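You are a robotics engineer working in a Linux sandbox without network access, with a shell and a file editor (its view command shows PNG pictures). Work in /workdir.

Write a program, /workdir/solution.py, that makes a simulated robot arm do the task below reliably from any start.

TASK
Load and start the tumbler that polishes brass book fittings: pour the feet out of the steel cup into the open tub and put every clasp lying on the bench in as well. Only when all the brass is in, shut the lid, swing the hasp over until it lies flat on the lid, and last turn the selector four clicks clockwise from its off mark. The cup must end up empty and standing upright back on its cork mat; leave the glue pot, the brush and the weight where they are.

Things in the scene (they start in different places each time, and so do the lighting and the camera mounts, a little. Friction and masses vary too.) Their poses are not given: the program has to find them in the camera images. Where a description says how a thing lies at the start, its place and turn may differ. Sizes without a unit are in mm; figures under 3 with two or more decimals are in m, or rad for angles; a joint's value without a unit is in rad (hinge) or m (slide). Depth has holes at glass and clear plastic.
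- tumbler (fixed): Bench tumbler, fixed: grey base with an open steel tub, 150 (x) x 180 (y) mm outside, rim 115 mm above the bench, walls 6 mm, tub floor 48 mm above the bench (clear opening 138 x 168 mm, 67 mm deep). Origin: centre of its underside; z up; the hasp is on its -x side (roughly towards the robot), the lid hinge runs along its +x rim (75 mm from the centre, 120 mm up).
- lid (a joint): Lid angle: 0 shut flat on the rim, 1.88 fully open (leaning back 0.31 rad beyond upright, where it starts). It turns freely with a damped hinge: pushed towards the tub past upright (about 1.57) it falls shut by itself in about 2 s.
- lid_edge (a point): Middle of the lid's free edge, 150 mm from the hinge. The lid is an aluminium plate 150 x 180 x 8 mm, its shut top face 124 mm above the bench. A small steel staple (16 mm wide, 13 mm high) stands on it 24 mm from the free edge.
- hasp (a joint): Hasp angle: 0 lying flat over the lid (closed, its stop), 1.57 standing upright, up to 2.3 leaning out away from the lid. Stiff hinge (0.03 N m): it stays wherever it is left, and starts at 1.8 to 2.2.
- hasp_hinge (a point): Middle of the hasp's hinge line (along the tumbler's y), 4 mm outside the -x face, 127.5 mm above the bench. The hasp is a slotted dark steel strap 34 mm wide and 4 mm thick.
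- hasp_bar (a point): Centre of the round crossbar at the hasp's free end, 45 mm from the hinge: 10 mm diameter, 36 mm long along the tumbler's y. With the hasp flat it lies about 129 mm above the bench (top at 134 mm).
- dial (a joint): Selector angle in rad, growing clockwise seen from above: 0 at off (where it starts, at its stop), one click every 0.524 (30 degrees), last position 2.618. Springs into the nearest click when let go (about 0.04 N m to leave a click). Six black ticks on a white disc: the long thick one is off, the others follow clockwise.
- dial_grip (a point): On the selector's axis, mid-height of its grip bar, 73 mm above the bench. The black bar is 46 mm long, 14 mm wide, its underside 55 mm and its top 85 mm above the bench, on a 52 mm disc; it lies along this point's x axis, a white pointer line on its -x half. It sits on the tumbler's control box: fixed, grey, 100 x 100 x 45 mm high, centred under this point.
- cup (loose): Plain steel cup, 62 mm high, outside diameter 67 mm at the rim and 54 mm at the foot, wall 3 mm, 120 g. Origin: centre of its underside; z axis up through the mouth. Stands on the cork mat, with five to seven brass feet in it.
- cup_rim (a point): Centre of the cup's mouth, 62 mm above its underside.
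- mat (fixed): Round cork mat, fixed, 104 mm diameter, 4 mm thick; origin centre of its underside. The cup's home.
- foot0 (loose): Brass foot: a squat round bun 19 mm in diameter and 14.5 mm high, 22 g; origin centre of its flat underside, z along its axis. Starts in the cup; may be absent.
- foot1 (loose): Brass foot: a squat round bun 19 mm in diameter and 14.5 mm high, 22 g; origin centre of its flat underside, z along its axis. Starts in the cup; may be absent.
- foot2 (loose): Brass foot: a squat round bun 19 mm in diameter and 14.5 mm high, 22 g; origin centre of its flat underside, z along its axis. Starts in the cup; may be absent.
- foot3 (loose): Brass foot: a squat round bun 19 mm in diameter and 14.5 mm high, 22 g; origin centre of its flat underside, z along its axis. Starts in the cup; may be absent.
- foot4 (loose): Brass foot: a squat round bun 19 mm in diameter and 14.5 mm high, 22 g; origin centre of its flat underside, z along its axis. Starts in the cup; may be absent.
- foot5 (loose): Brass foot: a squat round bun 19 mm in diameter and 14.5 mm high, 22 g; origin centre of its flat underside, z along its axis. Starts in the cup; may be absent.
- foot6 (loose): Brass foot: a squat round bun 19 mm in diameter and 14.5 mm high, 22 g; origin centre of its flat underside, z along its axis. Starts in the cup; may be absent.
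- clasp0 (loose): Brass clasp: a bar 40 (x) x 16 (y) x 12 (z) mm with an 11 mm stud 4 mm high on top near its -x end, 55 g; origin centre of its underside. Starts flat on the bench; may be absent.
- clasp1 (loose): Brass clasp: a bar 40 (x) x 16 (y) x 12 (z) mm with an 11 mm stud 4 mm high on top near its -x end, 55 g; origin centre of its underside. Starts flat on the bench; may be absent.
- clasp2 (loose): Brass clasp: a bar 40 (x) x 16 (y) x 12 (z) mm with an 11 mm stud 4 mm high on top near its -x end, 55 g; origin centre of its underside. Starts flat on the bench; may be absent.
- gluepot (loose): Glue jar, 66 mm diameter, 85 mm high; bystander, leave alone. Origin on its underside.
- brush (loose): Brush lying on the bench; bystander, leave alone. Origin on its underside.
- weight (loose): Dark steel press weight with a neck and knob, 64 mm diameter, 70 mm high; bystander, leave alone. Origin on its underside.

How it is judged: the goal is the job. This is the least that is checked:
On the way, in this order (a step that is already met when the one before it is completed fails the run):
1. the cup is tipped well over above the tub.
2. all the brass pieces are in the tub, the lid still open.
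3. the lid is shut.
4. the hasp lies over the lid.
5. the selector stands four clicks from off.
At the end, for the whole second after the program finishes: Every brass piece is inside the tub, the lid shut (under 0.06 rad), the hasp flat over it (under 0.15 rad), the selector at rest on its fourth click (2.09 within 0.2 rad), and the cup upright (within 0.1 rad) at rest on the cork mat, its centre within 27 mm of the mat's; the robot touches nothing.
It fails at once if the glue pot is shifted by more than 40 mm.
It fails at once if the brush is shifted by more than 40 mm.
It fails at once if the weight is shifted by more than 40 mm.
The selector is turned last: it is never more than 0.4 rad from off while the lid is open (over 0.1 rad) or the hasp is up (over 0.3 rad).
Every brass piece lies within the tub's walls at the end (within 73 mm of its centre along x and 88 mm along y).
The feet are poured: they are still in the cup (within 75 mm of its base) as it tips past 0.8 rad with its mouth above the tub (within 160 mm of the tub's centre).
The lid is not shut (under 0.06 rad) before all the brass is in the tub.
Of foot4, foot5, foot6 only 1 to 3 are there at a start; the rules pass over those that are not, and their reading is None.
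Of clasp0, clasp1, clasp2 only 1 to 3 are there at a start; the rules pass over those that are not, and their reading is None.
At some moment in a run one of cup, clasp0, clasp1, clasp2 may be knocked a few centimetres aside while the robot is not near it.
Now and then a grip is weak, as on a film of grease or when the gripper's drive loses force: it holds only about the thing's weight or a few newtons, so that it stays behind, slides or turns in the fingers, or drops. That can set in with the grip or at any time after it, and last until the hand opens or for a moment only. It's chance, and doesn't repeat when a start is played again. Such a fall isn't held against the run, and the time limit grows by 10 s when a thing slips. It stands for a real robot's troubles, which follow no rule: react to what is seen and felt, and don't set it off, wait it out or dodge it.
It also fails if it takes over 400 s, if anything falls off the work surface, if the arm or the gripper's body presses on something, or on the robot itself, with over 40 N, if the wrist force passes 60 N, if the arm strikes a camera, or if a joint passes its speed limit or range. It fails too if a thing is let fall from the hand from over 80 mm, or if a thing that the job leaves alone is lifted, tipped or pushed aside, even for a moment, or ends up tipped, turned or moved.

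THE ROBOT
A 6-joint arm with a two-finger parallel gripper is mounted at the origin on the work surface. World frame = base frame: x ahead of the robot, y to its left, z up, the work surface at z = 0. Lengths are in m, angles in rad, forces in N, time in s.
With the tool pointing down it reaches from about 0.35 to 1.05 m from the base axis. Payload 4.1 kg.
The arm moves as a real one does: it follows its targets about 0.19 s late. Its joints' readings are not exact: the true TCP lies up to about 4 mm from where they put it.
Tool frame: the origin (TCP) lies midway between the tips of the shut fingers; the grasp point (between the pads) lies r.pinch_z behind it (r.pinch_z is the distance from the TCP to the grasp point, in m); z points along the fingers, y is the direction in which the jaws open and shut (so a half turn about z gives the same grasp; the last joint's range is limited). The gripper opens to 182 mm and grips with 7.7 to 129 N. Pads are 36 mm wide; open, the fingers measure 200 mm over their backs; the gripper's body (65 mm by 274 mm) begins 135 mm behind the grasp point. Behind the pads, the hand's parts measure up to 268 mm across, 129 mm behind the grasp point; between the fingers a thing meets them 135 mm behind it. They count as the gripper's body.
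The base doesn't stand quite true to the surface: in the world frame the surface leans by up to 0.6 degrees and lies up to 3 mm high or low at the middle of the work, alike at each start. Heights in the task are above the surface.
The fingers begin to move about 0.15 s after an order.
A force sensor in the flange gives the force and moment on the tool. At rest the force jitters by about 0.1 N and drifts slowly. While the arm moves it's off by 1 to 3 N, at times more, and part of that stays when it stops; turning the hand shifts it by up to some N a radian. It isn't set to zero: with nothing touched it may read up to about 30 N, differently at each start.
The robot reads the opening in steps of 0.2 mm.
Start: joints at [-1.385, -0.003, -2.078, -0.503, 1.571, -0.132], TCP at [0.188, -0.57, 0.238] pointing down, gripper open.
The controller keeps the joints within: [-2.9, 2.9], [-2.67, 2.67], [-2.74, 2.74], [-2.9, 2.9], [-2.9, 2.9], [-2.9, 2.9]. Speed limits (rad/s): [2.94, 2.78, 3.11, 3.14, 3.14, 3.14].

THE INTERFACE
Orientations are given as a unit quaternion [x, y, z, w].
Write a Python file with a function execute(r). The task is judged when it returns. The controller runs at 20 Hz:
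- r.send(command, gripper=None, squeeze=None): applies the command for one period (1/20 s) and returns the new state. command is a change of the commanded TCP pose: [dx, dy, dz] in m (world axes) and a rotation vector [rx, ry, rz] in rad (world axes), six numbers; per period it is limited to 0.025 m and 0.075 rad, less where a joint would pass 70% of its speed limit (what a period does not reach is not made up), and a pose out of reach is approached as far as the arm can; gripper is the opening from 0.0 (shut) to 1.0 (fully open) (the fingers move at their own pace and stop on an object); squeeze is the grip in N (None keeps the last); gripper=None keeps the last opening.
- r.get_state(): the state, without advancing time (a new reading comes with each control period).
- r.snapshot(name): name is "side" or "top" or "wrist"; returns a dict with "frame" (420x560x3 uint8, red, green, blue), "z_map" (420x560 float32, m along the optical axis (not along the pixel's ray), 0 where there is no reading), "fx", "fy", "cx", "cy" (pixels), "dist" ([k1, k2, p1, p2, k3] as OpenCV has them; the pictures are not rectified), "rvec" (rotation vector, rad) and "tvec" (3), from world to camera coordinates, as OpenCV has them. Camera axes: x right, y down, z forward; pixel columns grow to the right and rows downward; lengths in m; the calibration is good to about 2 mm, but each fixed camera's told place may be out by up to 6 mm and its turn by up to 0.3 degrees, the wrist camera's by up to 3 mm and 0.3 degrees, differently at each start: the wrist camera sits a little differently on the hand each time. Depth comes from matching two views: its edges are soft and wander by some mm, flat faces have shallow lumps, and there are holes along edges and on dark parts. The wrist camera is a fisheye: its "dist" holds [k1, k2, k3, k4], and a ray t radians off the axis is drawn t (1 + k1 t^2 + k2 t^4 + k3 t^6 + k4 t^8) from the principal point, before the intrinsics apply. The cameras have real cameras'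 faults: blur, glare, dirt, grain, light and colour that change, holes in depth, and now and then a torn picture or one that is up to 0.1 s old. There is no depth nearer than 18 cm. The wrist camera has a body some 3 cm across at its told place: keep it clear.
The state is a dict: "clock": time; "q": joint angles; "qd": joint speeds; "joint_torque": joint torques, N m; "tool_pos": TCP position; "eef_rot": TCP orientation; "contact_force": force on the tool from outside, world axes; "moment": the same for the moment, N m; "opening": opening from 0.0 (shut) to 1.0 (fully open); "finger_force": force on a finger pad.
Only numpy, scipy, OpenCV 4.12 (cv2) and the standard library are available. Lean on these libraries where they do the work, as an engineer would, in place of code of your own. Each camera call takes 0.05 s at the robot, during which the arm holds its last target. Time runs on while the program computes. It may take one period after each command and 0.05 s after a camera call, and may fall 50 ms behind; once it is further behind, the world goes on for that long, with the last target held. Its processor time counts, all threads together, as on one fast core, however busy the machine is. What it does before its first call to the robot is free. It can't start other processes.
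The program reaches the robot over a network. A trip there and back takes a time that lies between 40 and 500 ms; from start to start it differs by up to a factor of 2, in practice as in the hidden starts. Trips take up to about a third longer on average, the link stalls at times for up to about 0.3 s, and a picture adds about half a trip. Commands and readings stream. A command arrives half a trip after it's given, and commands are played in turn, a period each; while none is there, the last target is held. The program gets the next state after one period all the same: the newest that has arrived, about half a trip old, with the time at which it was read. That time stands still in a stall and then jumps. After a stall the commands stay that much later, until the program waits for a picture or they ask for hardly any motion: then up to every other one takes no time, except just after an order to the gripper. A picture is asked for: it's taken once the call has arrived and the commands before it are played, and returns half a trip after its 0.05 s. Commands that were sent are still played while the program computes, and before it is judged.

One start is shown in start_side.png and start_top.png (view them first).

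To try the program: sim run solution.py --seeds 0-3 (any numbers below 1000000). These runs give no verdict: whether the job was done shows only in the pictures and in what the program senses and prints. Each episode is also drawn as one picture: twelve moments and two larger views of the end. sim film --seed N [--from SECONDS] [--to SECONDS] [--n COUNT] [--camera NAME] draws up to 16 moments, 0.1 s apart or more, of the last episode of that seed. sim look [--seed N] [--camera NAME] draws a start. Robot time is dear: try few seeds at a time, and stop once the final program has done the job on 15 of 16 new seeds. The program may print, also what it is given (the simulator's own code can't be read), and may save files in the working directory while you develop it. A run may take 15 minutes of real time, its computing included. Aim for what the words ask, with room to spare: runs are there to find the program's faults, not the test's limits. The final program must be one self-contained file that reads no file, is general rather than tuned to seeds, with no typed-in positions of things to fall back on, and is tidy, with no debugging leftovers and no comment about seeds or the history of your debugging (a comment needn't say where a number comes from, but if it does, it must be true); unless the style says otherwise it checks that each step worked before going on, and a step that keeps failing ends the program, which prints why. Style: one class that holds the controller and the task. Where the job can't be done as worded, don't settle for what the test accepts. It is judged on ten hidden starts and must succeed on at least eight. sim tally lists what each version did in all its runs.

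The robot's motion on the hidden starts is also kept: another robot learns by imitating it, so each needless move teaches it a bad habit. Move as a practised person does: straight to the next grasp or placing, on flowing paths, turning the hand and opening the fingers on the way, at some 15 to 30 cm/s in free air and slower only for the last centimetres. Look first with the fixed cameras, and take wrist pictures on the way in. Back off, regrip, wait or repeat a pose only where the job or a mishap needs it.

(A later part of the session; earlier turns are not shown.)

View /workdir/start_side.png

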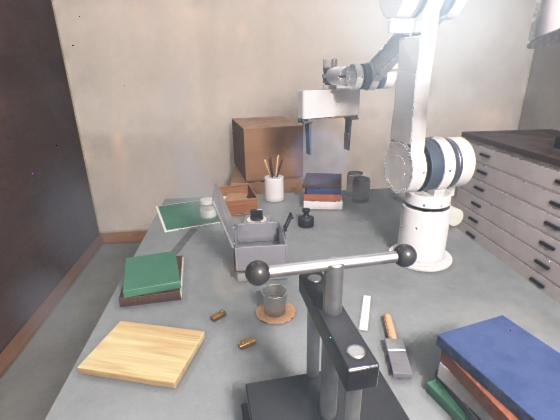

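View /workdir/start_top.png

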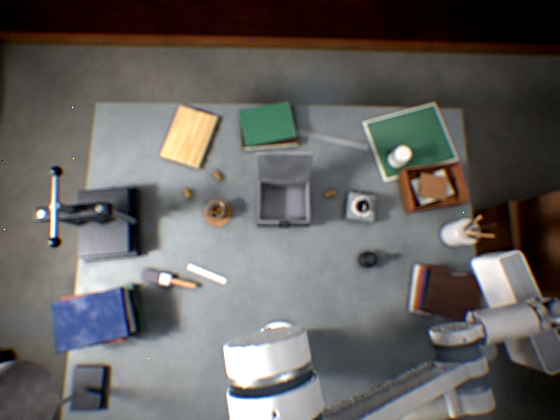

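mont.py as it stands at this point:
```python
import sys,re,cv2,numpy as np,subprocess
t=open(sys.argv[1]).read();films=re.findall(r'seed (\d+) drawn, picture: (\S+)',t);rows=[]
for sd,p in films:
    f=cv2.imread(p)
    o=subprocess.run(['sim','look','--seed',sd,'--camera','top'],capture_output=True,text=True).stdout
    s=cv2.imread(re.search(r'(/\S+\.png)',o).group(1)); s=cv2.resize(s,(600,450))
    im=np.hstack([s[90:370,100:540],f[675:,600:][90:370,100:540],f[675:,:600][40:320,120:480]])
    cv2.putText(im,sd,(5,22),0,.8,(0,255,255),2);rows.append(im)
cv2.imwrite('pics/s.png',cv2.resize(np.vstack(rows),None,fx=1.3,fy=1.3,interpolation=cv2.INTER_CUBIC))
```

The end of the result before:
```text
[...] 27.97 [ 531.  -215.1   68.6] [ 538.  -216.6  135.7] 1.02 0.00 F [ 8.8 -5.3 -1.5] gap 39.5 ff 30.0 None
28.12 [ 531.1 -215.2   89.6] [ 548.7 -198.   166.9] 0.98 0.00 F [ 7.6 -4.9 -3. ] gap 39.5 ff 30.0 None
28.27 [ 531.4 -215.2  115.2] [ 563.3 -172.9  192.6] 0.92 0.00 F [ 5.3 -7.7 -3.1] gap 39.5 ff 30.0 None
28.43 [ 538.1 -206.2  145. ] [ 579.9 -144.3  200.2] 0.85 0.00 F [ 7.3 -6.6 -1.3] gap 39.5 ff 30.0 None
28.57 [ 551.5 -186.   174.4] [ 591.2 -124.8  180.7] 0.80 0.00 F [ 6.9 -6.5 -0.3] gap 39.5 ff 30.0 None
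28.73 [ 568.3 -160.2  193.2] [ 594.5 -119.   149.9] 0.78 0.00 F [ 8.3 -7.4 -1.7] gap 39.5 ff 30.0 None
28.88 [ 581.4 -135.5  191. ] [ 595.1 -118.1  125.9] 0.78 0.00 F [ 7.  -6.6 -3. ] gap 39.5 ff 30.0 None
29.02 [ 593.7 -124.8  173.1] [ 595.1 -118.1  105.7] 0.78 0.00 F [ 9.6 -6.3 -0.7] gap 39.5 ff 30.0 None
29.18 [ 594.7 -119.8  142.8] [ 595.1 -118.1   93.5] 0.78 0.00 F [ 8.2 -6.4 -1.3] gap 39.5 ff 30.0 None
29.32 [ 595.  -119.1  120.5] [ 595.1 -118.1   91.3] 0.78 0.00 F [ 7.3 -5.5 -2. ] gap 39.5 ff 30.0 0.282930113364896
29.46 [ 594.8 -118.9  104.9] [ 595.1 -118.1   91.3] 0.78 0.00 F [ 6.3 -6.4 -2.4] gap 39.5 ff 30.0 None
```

```bash
cd /workdir && awk 'length>120' solution.py; cp solution.py final2.py; sim run solution.py --seeds 200-203 > o1.txt 2>&1; grep -v "drawn\|printed" o1.txt | cut -c1-200; python3 mont.py o1.txt
```

View /workdir/pics/s.png

```text
seed 200: ran (55.13 s, 1.42 s of it while the program computed)
  peaks (forces smoothed over 0.04 s; joint_speed as a share of its limit): {'wrist_N': 8.39, 'joint_speed': 0.48}
    done at 53.7 s: cup emptied, 2 piece(s) loaded from the bench
seed 201: ran (48.39 s, 1.29 s of it while the program computed)
  peaks (forces smoothed over 0.04 s; joint_speed as a share of its limit): {'wrist_N': 7.19, 'joint_speed': 0.46}
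    done at 46.9 s: cup emptied, 1 piece(s) loaded from the bench
seed 202: ran (70.61 s, 1.6 s of it while the program computed)
  peaks (forces smoothed over 0.04 s; joint_speed as a share of its limit): {'wrist_N': 7.13, 'joint_speed': 0.47}
    done at 69.2 s: cup emptied, 3 piece(s) loaded from the bench
seed 203: ran (62.67 s, 1.53 s of it while the program computed)
  peaks (forces smoothed over 0.04 s; joint_speed as a share of its limit): {'wrist_N': 7.23, 'joint_speed': 0.42}
    done at 61.2 s: cup emptied, 3 piece(s) loaded from the bench
4 run
```

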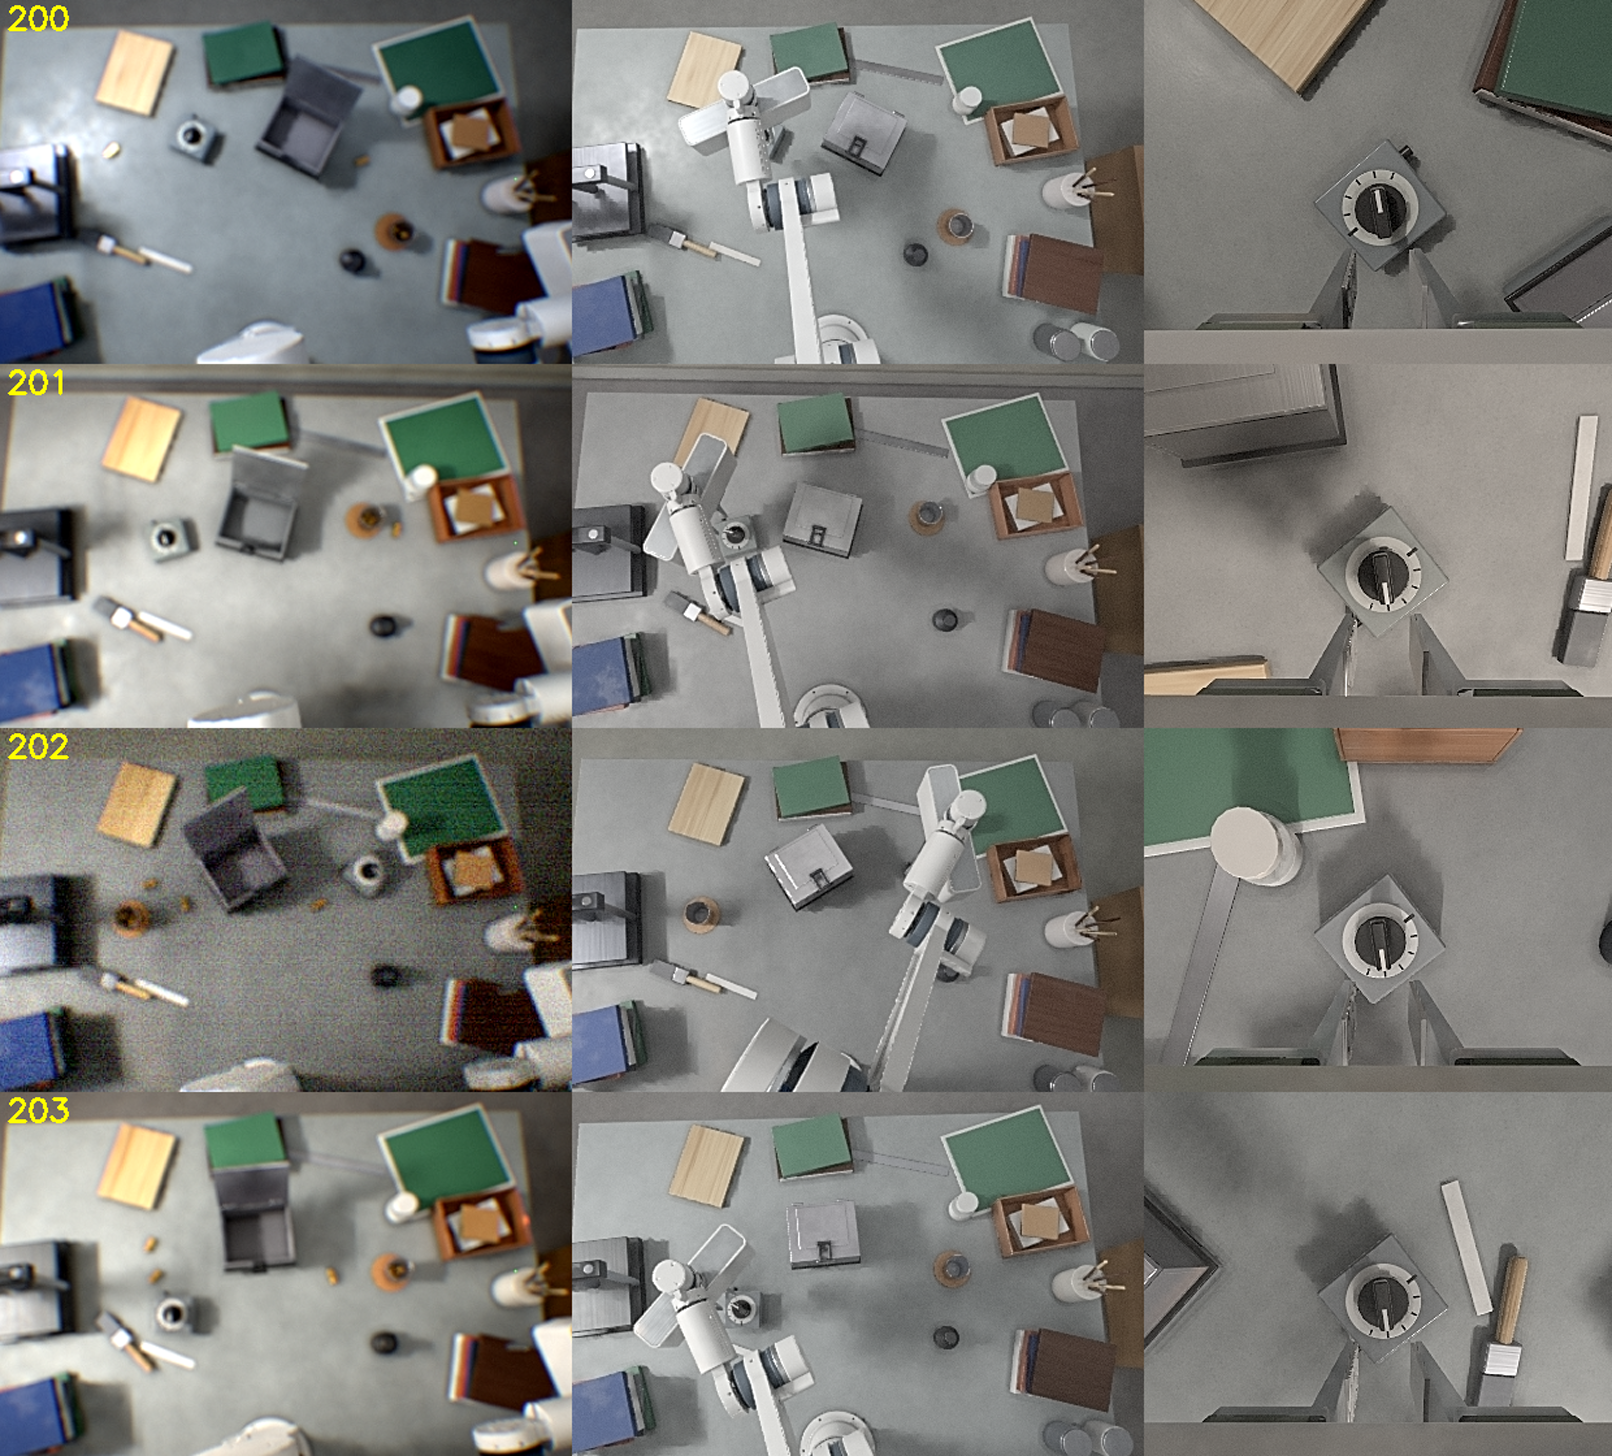

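```bash
cd /workdir && sim run solution.py --seeds 204-207 > o2.txt 2>&1; grep -v "drawn\|printed:" o2.txt | cut -c1-200; python3 mont.py o2.txt
```

View /workdir/pics/s.png

```text
seed 204: ran (55.96 s, 1.48 s of it while the program computed)
  peaks (forces smoothed over 0.04 s; joint_speed as a share of its limit): {'wrist_N': 6.81, 'joint_speed': 0.42}
    done at 54.5 s: cup emptied, 1 piece(s) loaded from the bench
seed 205: ran (52.92 s, 1.43 s of it while the program computed)
  peaks (forces smoothed over 0.04 s; joint_speed as a share of its limit): {'wrist_N': 4.78, 'joint_speed': 0.37}
    done at 51.5 s: cup emptied, 1 piece(s) loaded from the bench
seed 206: ran (52.48 s, 1.38 s of it while the program computed)
  peaks (forces smoothed over 0.04 s; joint_speed as a share of its limit): {'wrist_N': 7.37, 'joint_speed': 0.44}
    done at 51.0 s: cup emptied, 2 piece(s) loaded from the bench
seed 207: ran (56.65 s, 1.51 s of it while the program computed)
  peaks (forces smoothed over 0.04 s; joint_speed as a share of its limit): {'wrist_N': 7.69, 'joint_speed': 0.47}
    done at 55.2 s: cup emptied, 2 piece(s) loaded from the bench
4 run
```

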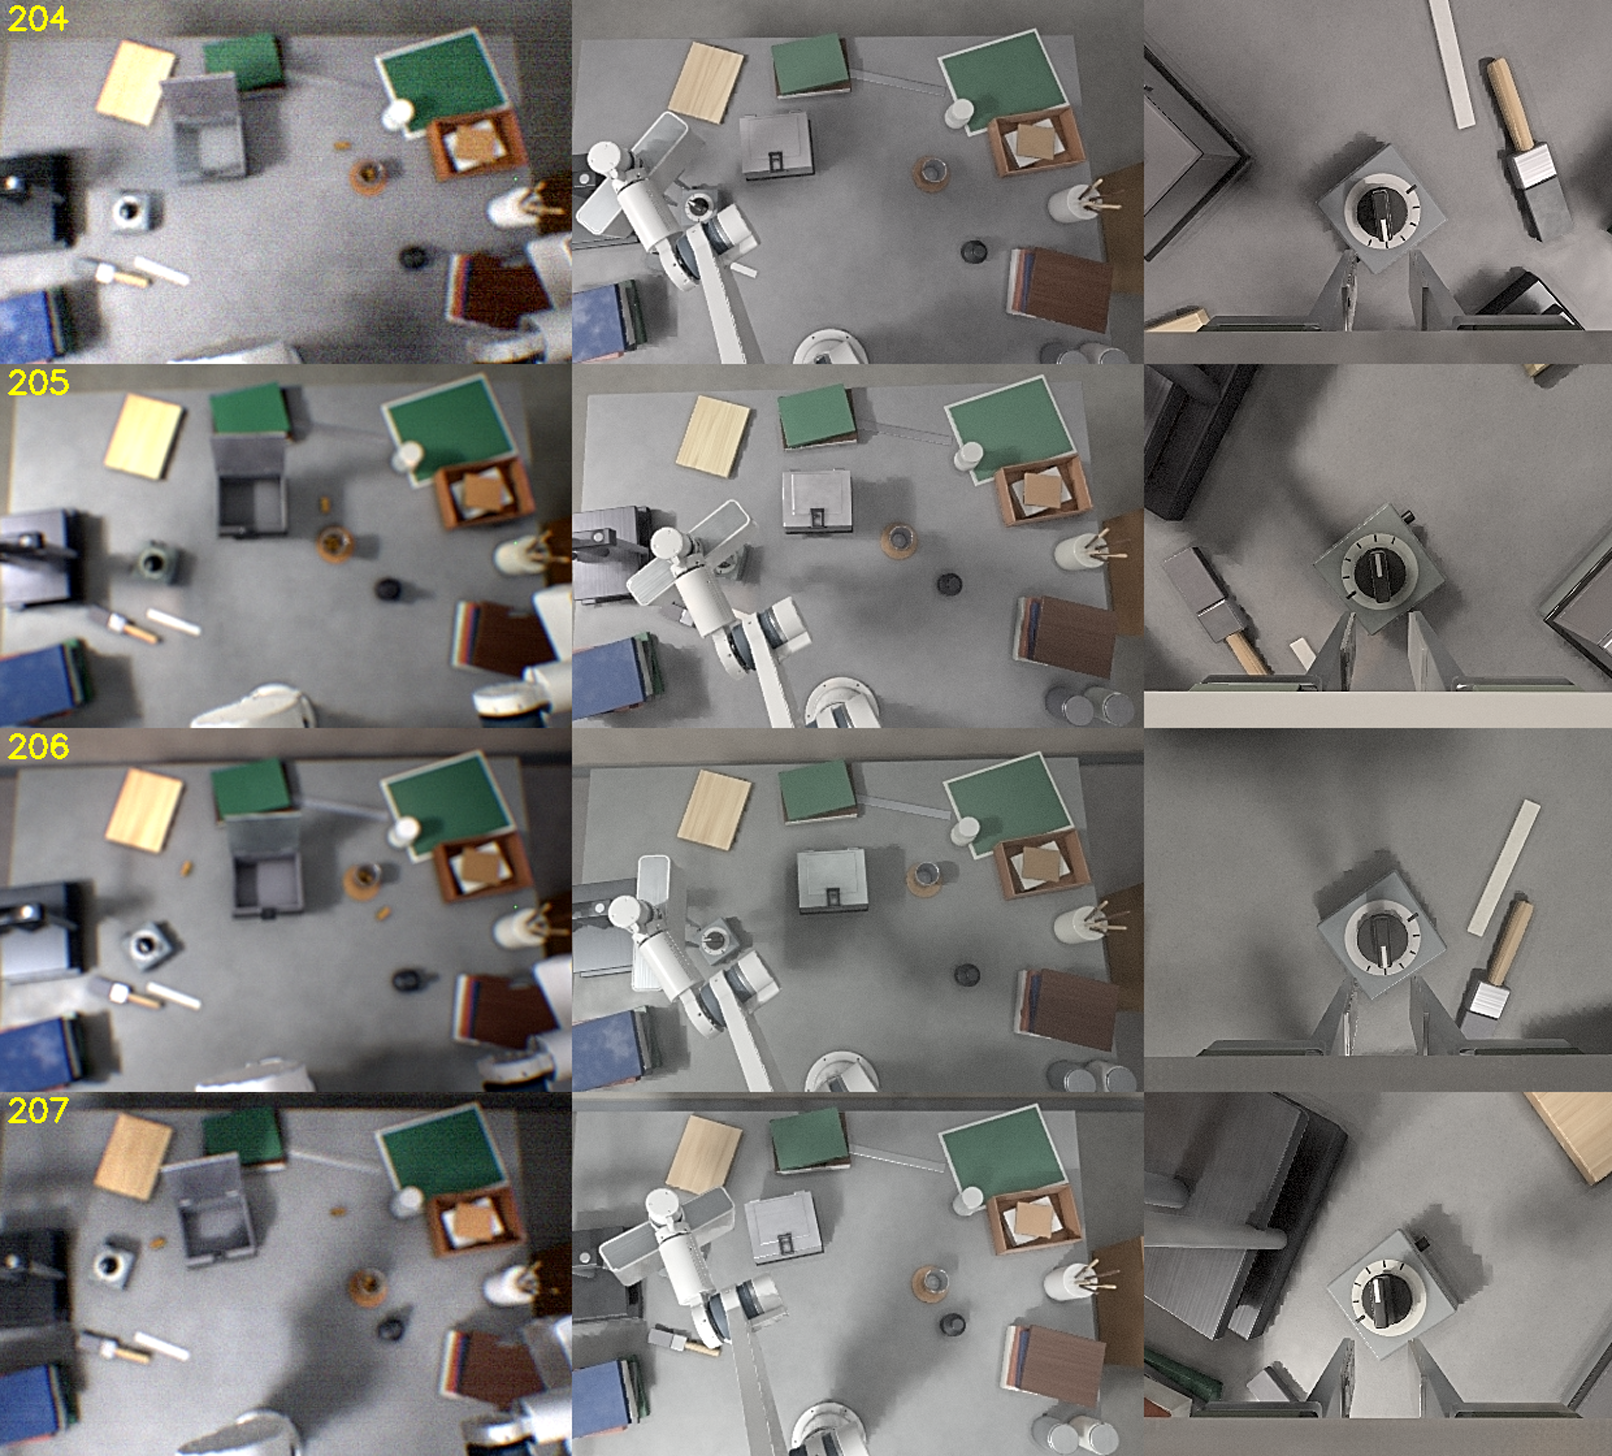

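```bash
cd /workdir && sim run solution.py --seeds 208-211 > o3.txt 2>&1; grep -v "drawn\|printed:" o3.txt | cut -c1-200; python3 mont.py o3.txt
```

View /workdir/pics/s.png

```text
seed 208: ran (74.93 s, 1.68 s of it while the program computed)
  peaks (forces smoothed over 0.04 s; joint_speed as a share of its limit): {'wrist_N': 8.07, 'joint_speed': 0.48}
    55.8 s: the cup is not seen on the middle of its mat
    done at 73.5 s: cup emptied, 3 piece(s) loaded from the bench
seed 209: ran (48.76 s, 1.3 s of it while the program computed)
  peaks (forces smoothed over 0.04 s; joint_speed as a share of its limit): {'wrist_N': 7.39, 'joint_speed': 0.48}
    done at 47.3 s: cup emptied, 1 piece(s) loaded from the bench
seed 210: ran (60.22 s, 1.49 s of it while the program computed)
  peaks (forces smoothed over 0.04 s; joint_speed as a share of its limit): {'wrist_N': 7.65, 'joint_speed': 0.44}
    done at 58.8 s: cup emptied, 3 piece(s) loaded from the bench
seed 211: ran (55.98 s, 1.52 s of it while the program computed)
  peaks (forces smoothed over 0.04 s; joint_speed as a share of its limit): {'wrist_N': 7.85, 'joint_speed': 0.48}
    done at 54.5 s: cup emptied, 2 piece(s) loaded from the bench
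4 run
```

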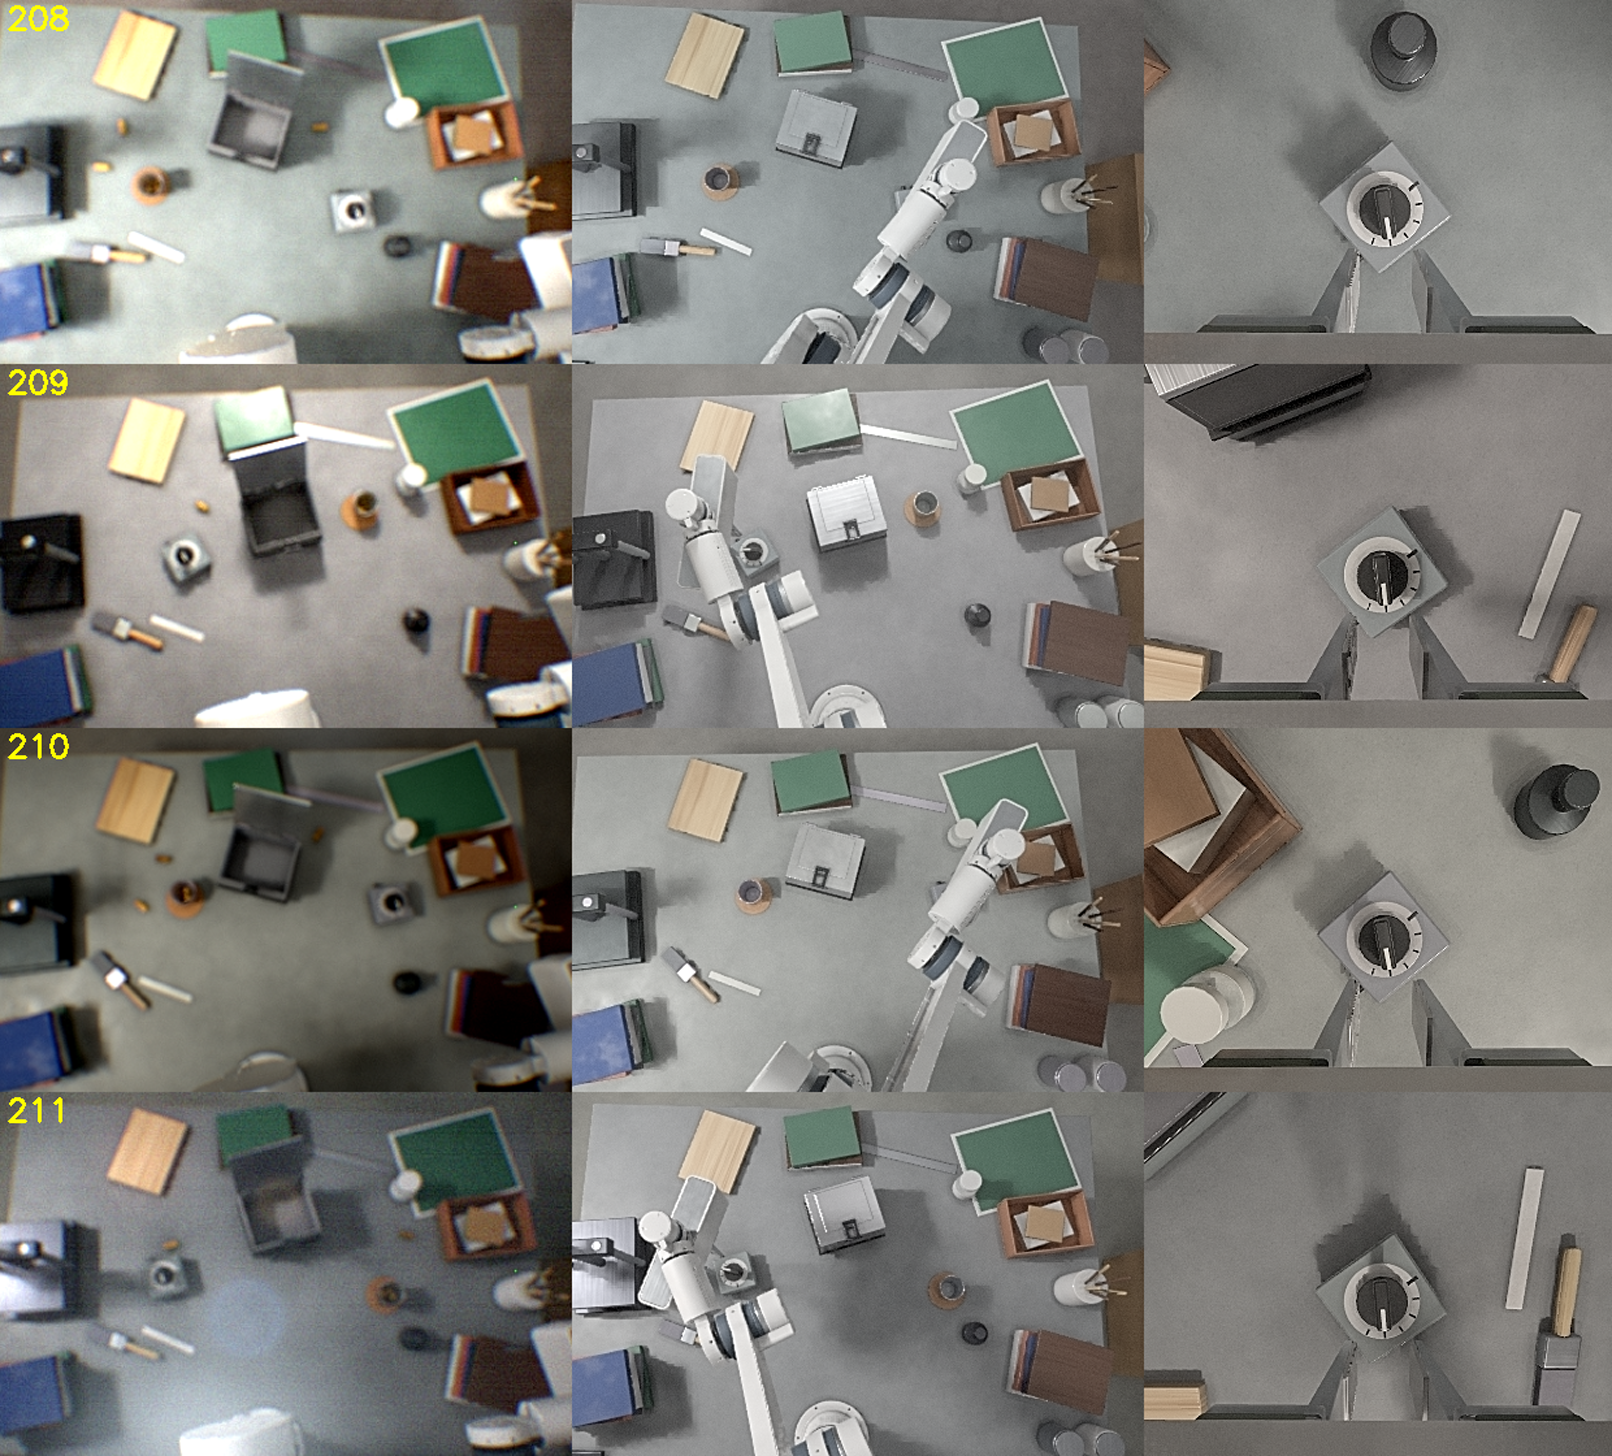

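```bash
cd /workdir && sim run solution.py --seeds 212-215 > o4.txt 2>&1; grep -v "drawn\|printed:" o4.txt | cut -c1-200; python3 mont.py o4.txt
```

View /workdir/pics/s.png

```text
seed 212: ran (61.88 s, 1.58 s of it while the program computed)
  peaks (forces smoothed over 0.04 s; joint_speed as a share of its limit): {'wrist_N': 9.02, 'joint_speed': 0.38}
    done at 60.4 s: cup emptied, 3 piece(s) loaded from the bench
seed 213: ran (59.39 s, 1.41 s of it while the program computed)
  peaks (forces smoothed over 0.04 s; joint_speed as a share of its limit): {'wrist_N': 9.51, 'joint_speed': 0.48}
    done at 57.9 s: cup emptied, 2 piece(s) loaded from the bench
seed 214: ran (26.73 s, 1.06 s of it while the program computed)
  peaks (forces smoothed over 0.04 s; joint_speed as a share of its limit): {'wrist_N': 8.02, 'joint_speed': 0.47}
    25.2 s: load_piece: there is no free way to any of the brass
    25.2 s: load_piece: there is no free way to any of the brass
    25.2 s: load_piece: there is no free way to any of the brass
    25.2 s: load_piece: there is no free way to any of the brass
    25.2 s: load_piece: there is no free way to any of the brass
    stopped: load_piece failed 5 times, last because there is no free way to any of the brass
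seed 215: ran (78.65 s, 1.78 s of it while the program computed)
  peaks (forces smoothed over 0.04 s; joint_speed as a share of its limit): {'wrist_N': 9.18, 'joint_speed': 0.48}
    28.2 s: load_piece: the load slipped out of the fingers
    done at 77.2 s: cup emptied, 3 piece(s) loaded from the bench
4 run
```

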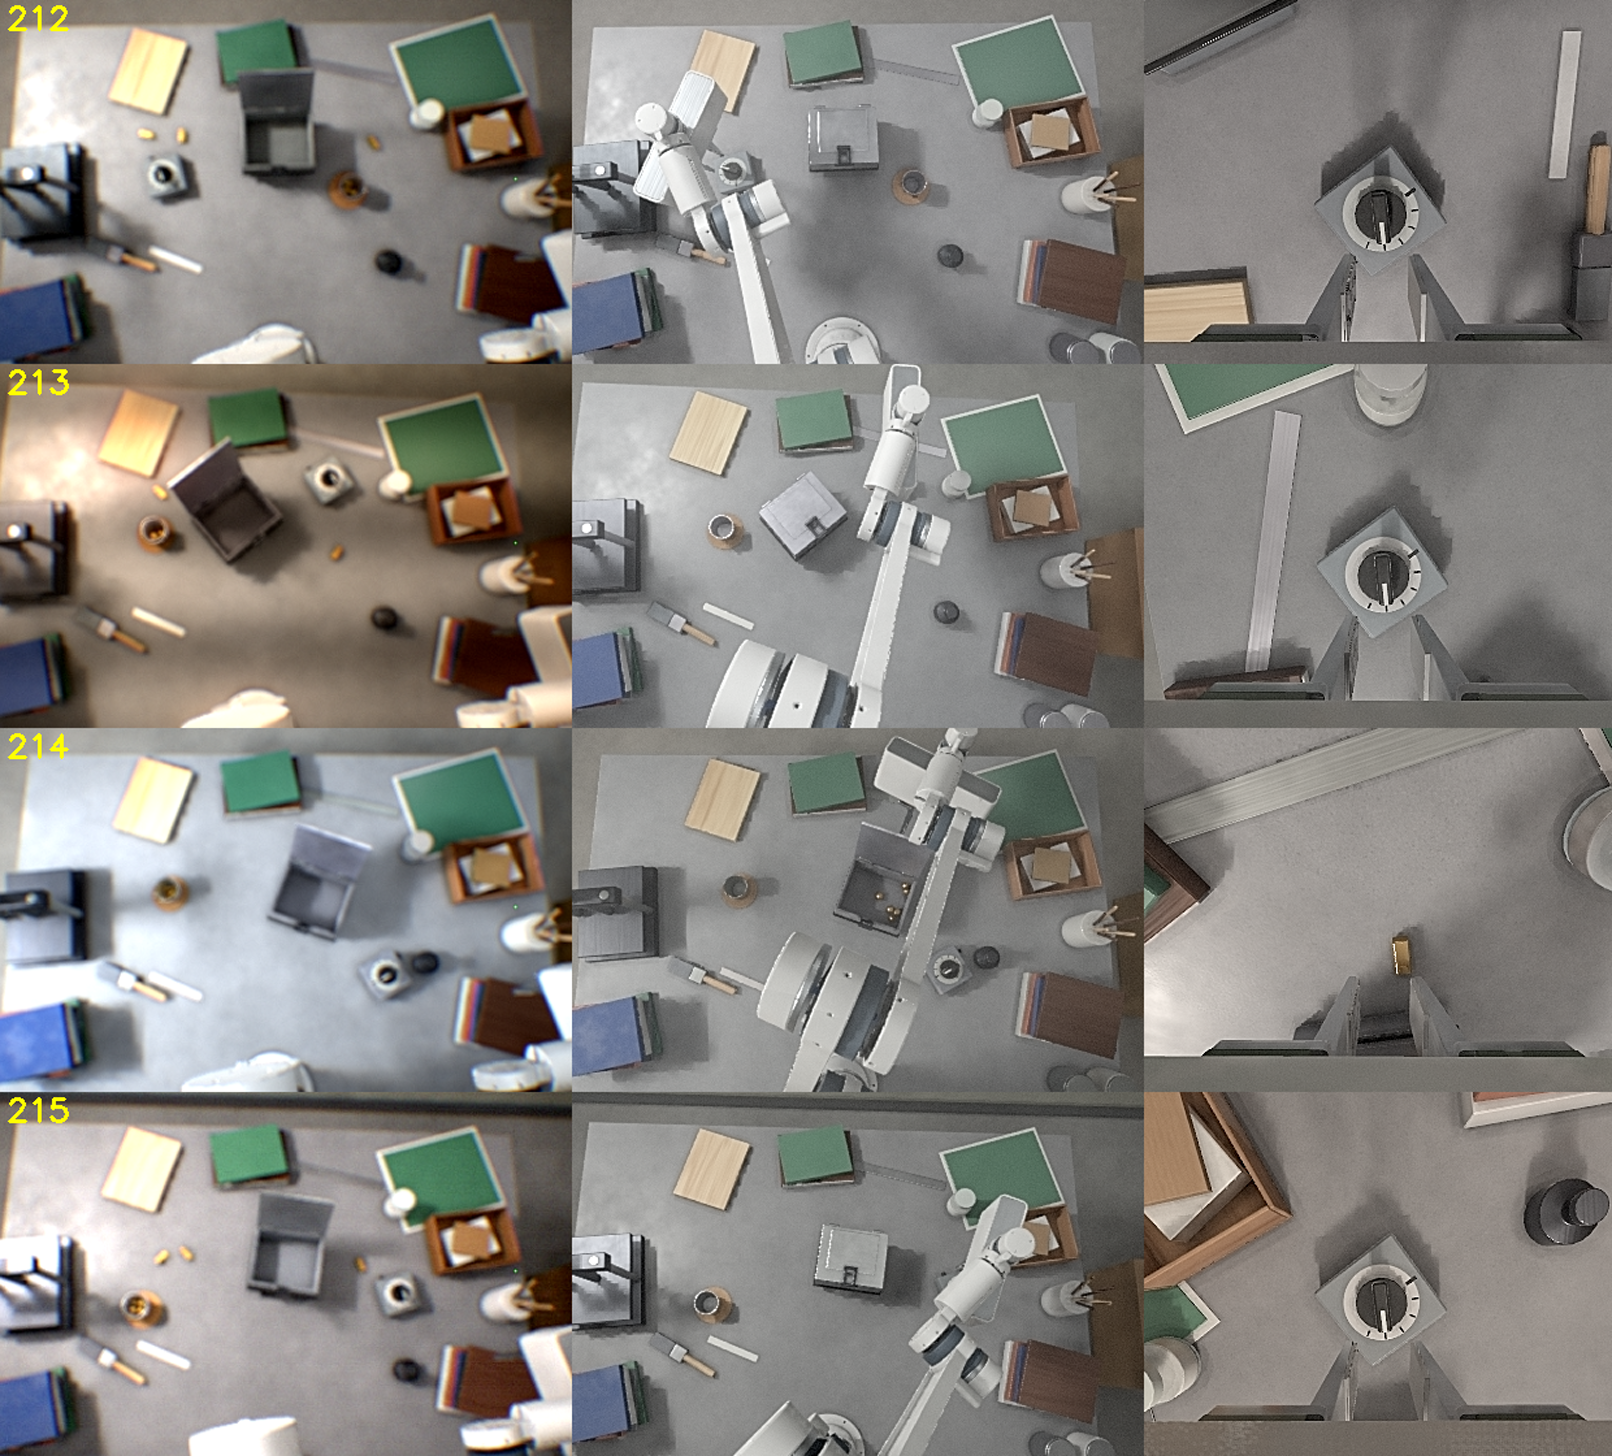

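```bash
cd /workdir && cat > tubs.py <<'EOF'
import re,subprocess,cv2,numpy as np
t=''.join(open('o%d.txt'%i).read() for i in (1,2,3,4));out=[]
for sd,T in re.findall(r'seed (\d+): ran \(([\d.]+)',t):
    if sd=='214':continue
    T=float(T)-(12 if sd=='208' else 0)
    o=subprocess.run(['sim','film','--seed',sd,'--from',str(T-25),'--to',str(T-17),'--n','9','--camera','wrist'],capture_output=True,text=True).stdout
    f=cv2.imread(re.search(r'(/\S+\.png)',o).group(1));best=(-1,None)
    for k in range(9):
        im=f[k//3*300:k//3*300+300,k%3*400:k%3*400+400][20:200,100:300];h=cv2.cvtColor(im,cv2.COLOR_BGR2HSV)
        m=((h[...,0]>14)&(h[...,0]<26)&(h[...,1]>110)&(h[...,2]>60)).astype(np.uint8)
        st=cv2.connectedComponentsWithStats(m)[2][1:];sc=((st[:,4]>12)&(st[:,4]<500)).sum()-3*(st[:,4]>900).sum()+k*.15
        if sc>best[0]:best=(sc,im.copy())
    im=cv2.resize(cv2.convertScaleAbs(best[1],alpha=1.3),None,fx=2,fy=2,interpolation=cv2.INTER_CUBIC);cv2.putText(im,sd,(5,22),0,.8,(0,255,255),2);out.append(im)
out.append(out[0]*0)
cv2.imwrite('pics/s.png',np.vstack([np.hstack(out[i:i+4]) for i in range(0,16,4)]))
EOF
python3 tubs.py; sim film --seed 214 --from 19 --to 26.5 --n 9 --camera wrist; cmp solution.py final2.py && echo same; sim tally | tail -12; grep -n -i "seed\|debug" solution.py
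```

View /workdir/pics/s.png

```text
picture: /workdir/pics/part_23_214.png
same
version 17, devF.py: 1 runs, on seeds 2; peak wrist force 8 N, highest fall 72 mm, largest shift of a thing to be left alone 0 mm
version 18, devB.py: 1 runs, on seeds 14; peak wrist force 9 N, highest fall 67 mm, largest shift of a thing to be left alone 0 mm
version 19, devC.py: 1 runs, on seeds 9; peak wrist force 20 N, highest fall 118 mm, largest shift of a thing to be left alone 0 mm
version 20, devD.py: 1 runs, on seeds 7; peak wrist force 8 N, highest fall 72 mm, largest shift of a thing to be left alone 0 mm
version 21, dev.py: 1 runs, on seeds 17; peak wrist force 60 N, highest fall 61 mm, largest shift of a thing to be left alone 0 mm
version 22, dev.py: 1 runs, on seeds 18; peak wrist force 8 N, highest fall 74 mm, largest shift of a thing to be left alone 0 mm
version 23, dev.py: 1 runs, on seeds 17; peak wrist force 50 N, highest fall 94 mm, largest shift of a thing to be left alone 0 mm
version 24, solution.py: 8 runs, on seeds 100-107; peak wrist force 36 N, highest fall 86 mm, largest shift of a thing to be left alone 0 mm
version 25, dev.py: 1 runs, on seeds 107; peak wrist force 18 N, highest fall 77 mm, largest shift of a thing to be left alone 0 mm
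version 26, dev.py: 2 runs, on seeds 102,107; peak wrist force 14 N, highest fall 88 mm, largest shift of a thing to be left alone 0 mm
version 27, dev.py: 1 runs, on seeds 102; peak wrist force 7 N, highest fall 70 mm, largest shift of a thing to be left alone 0 mm
version 28, solution.py as it stands: 16 runs, on seeds 200-215; peak wrist force 10 N, highest fall 93 mm, largest shift of a thing to be left alone 0 mm
```

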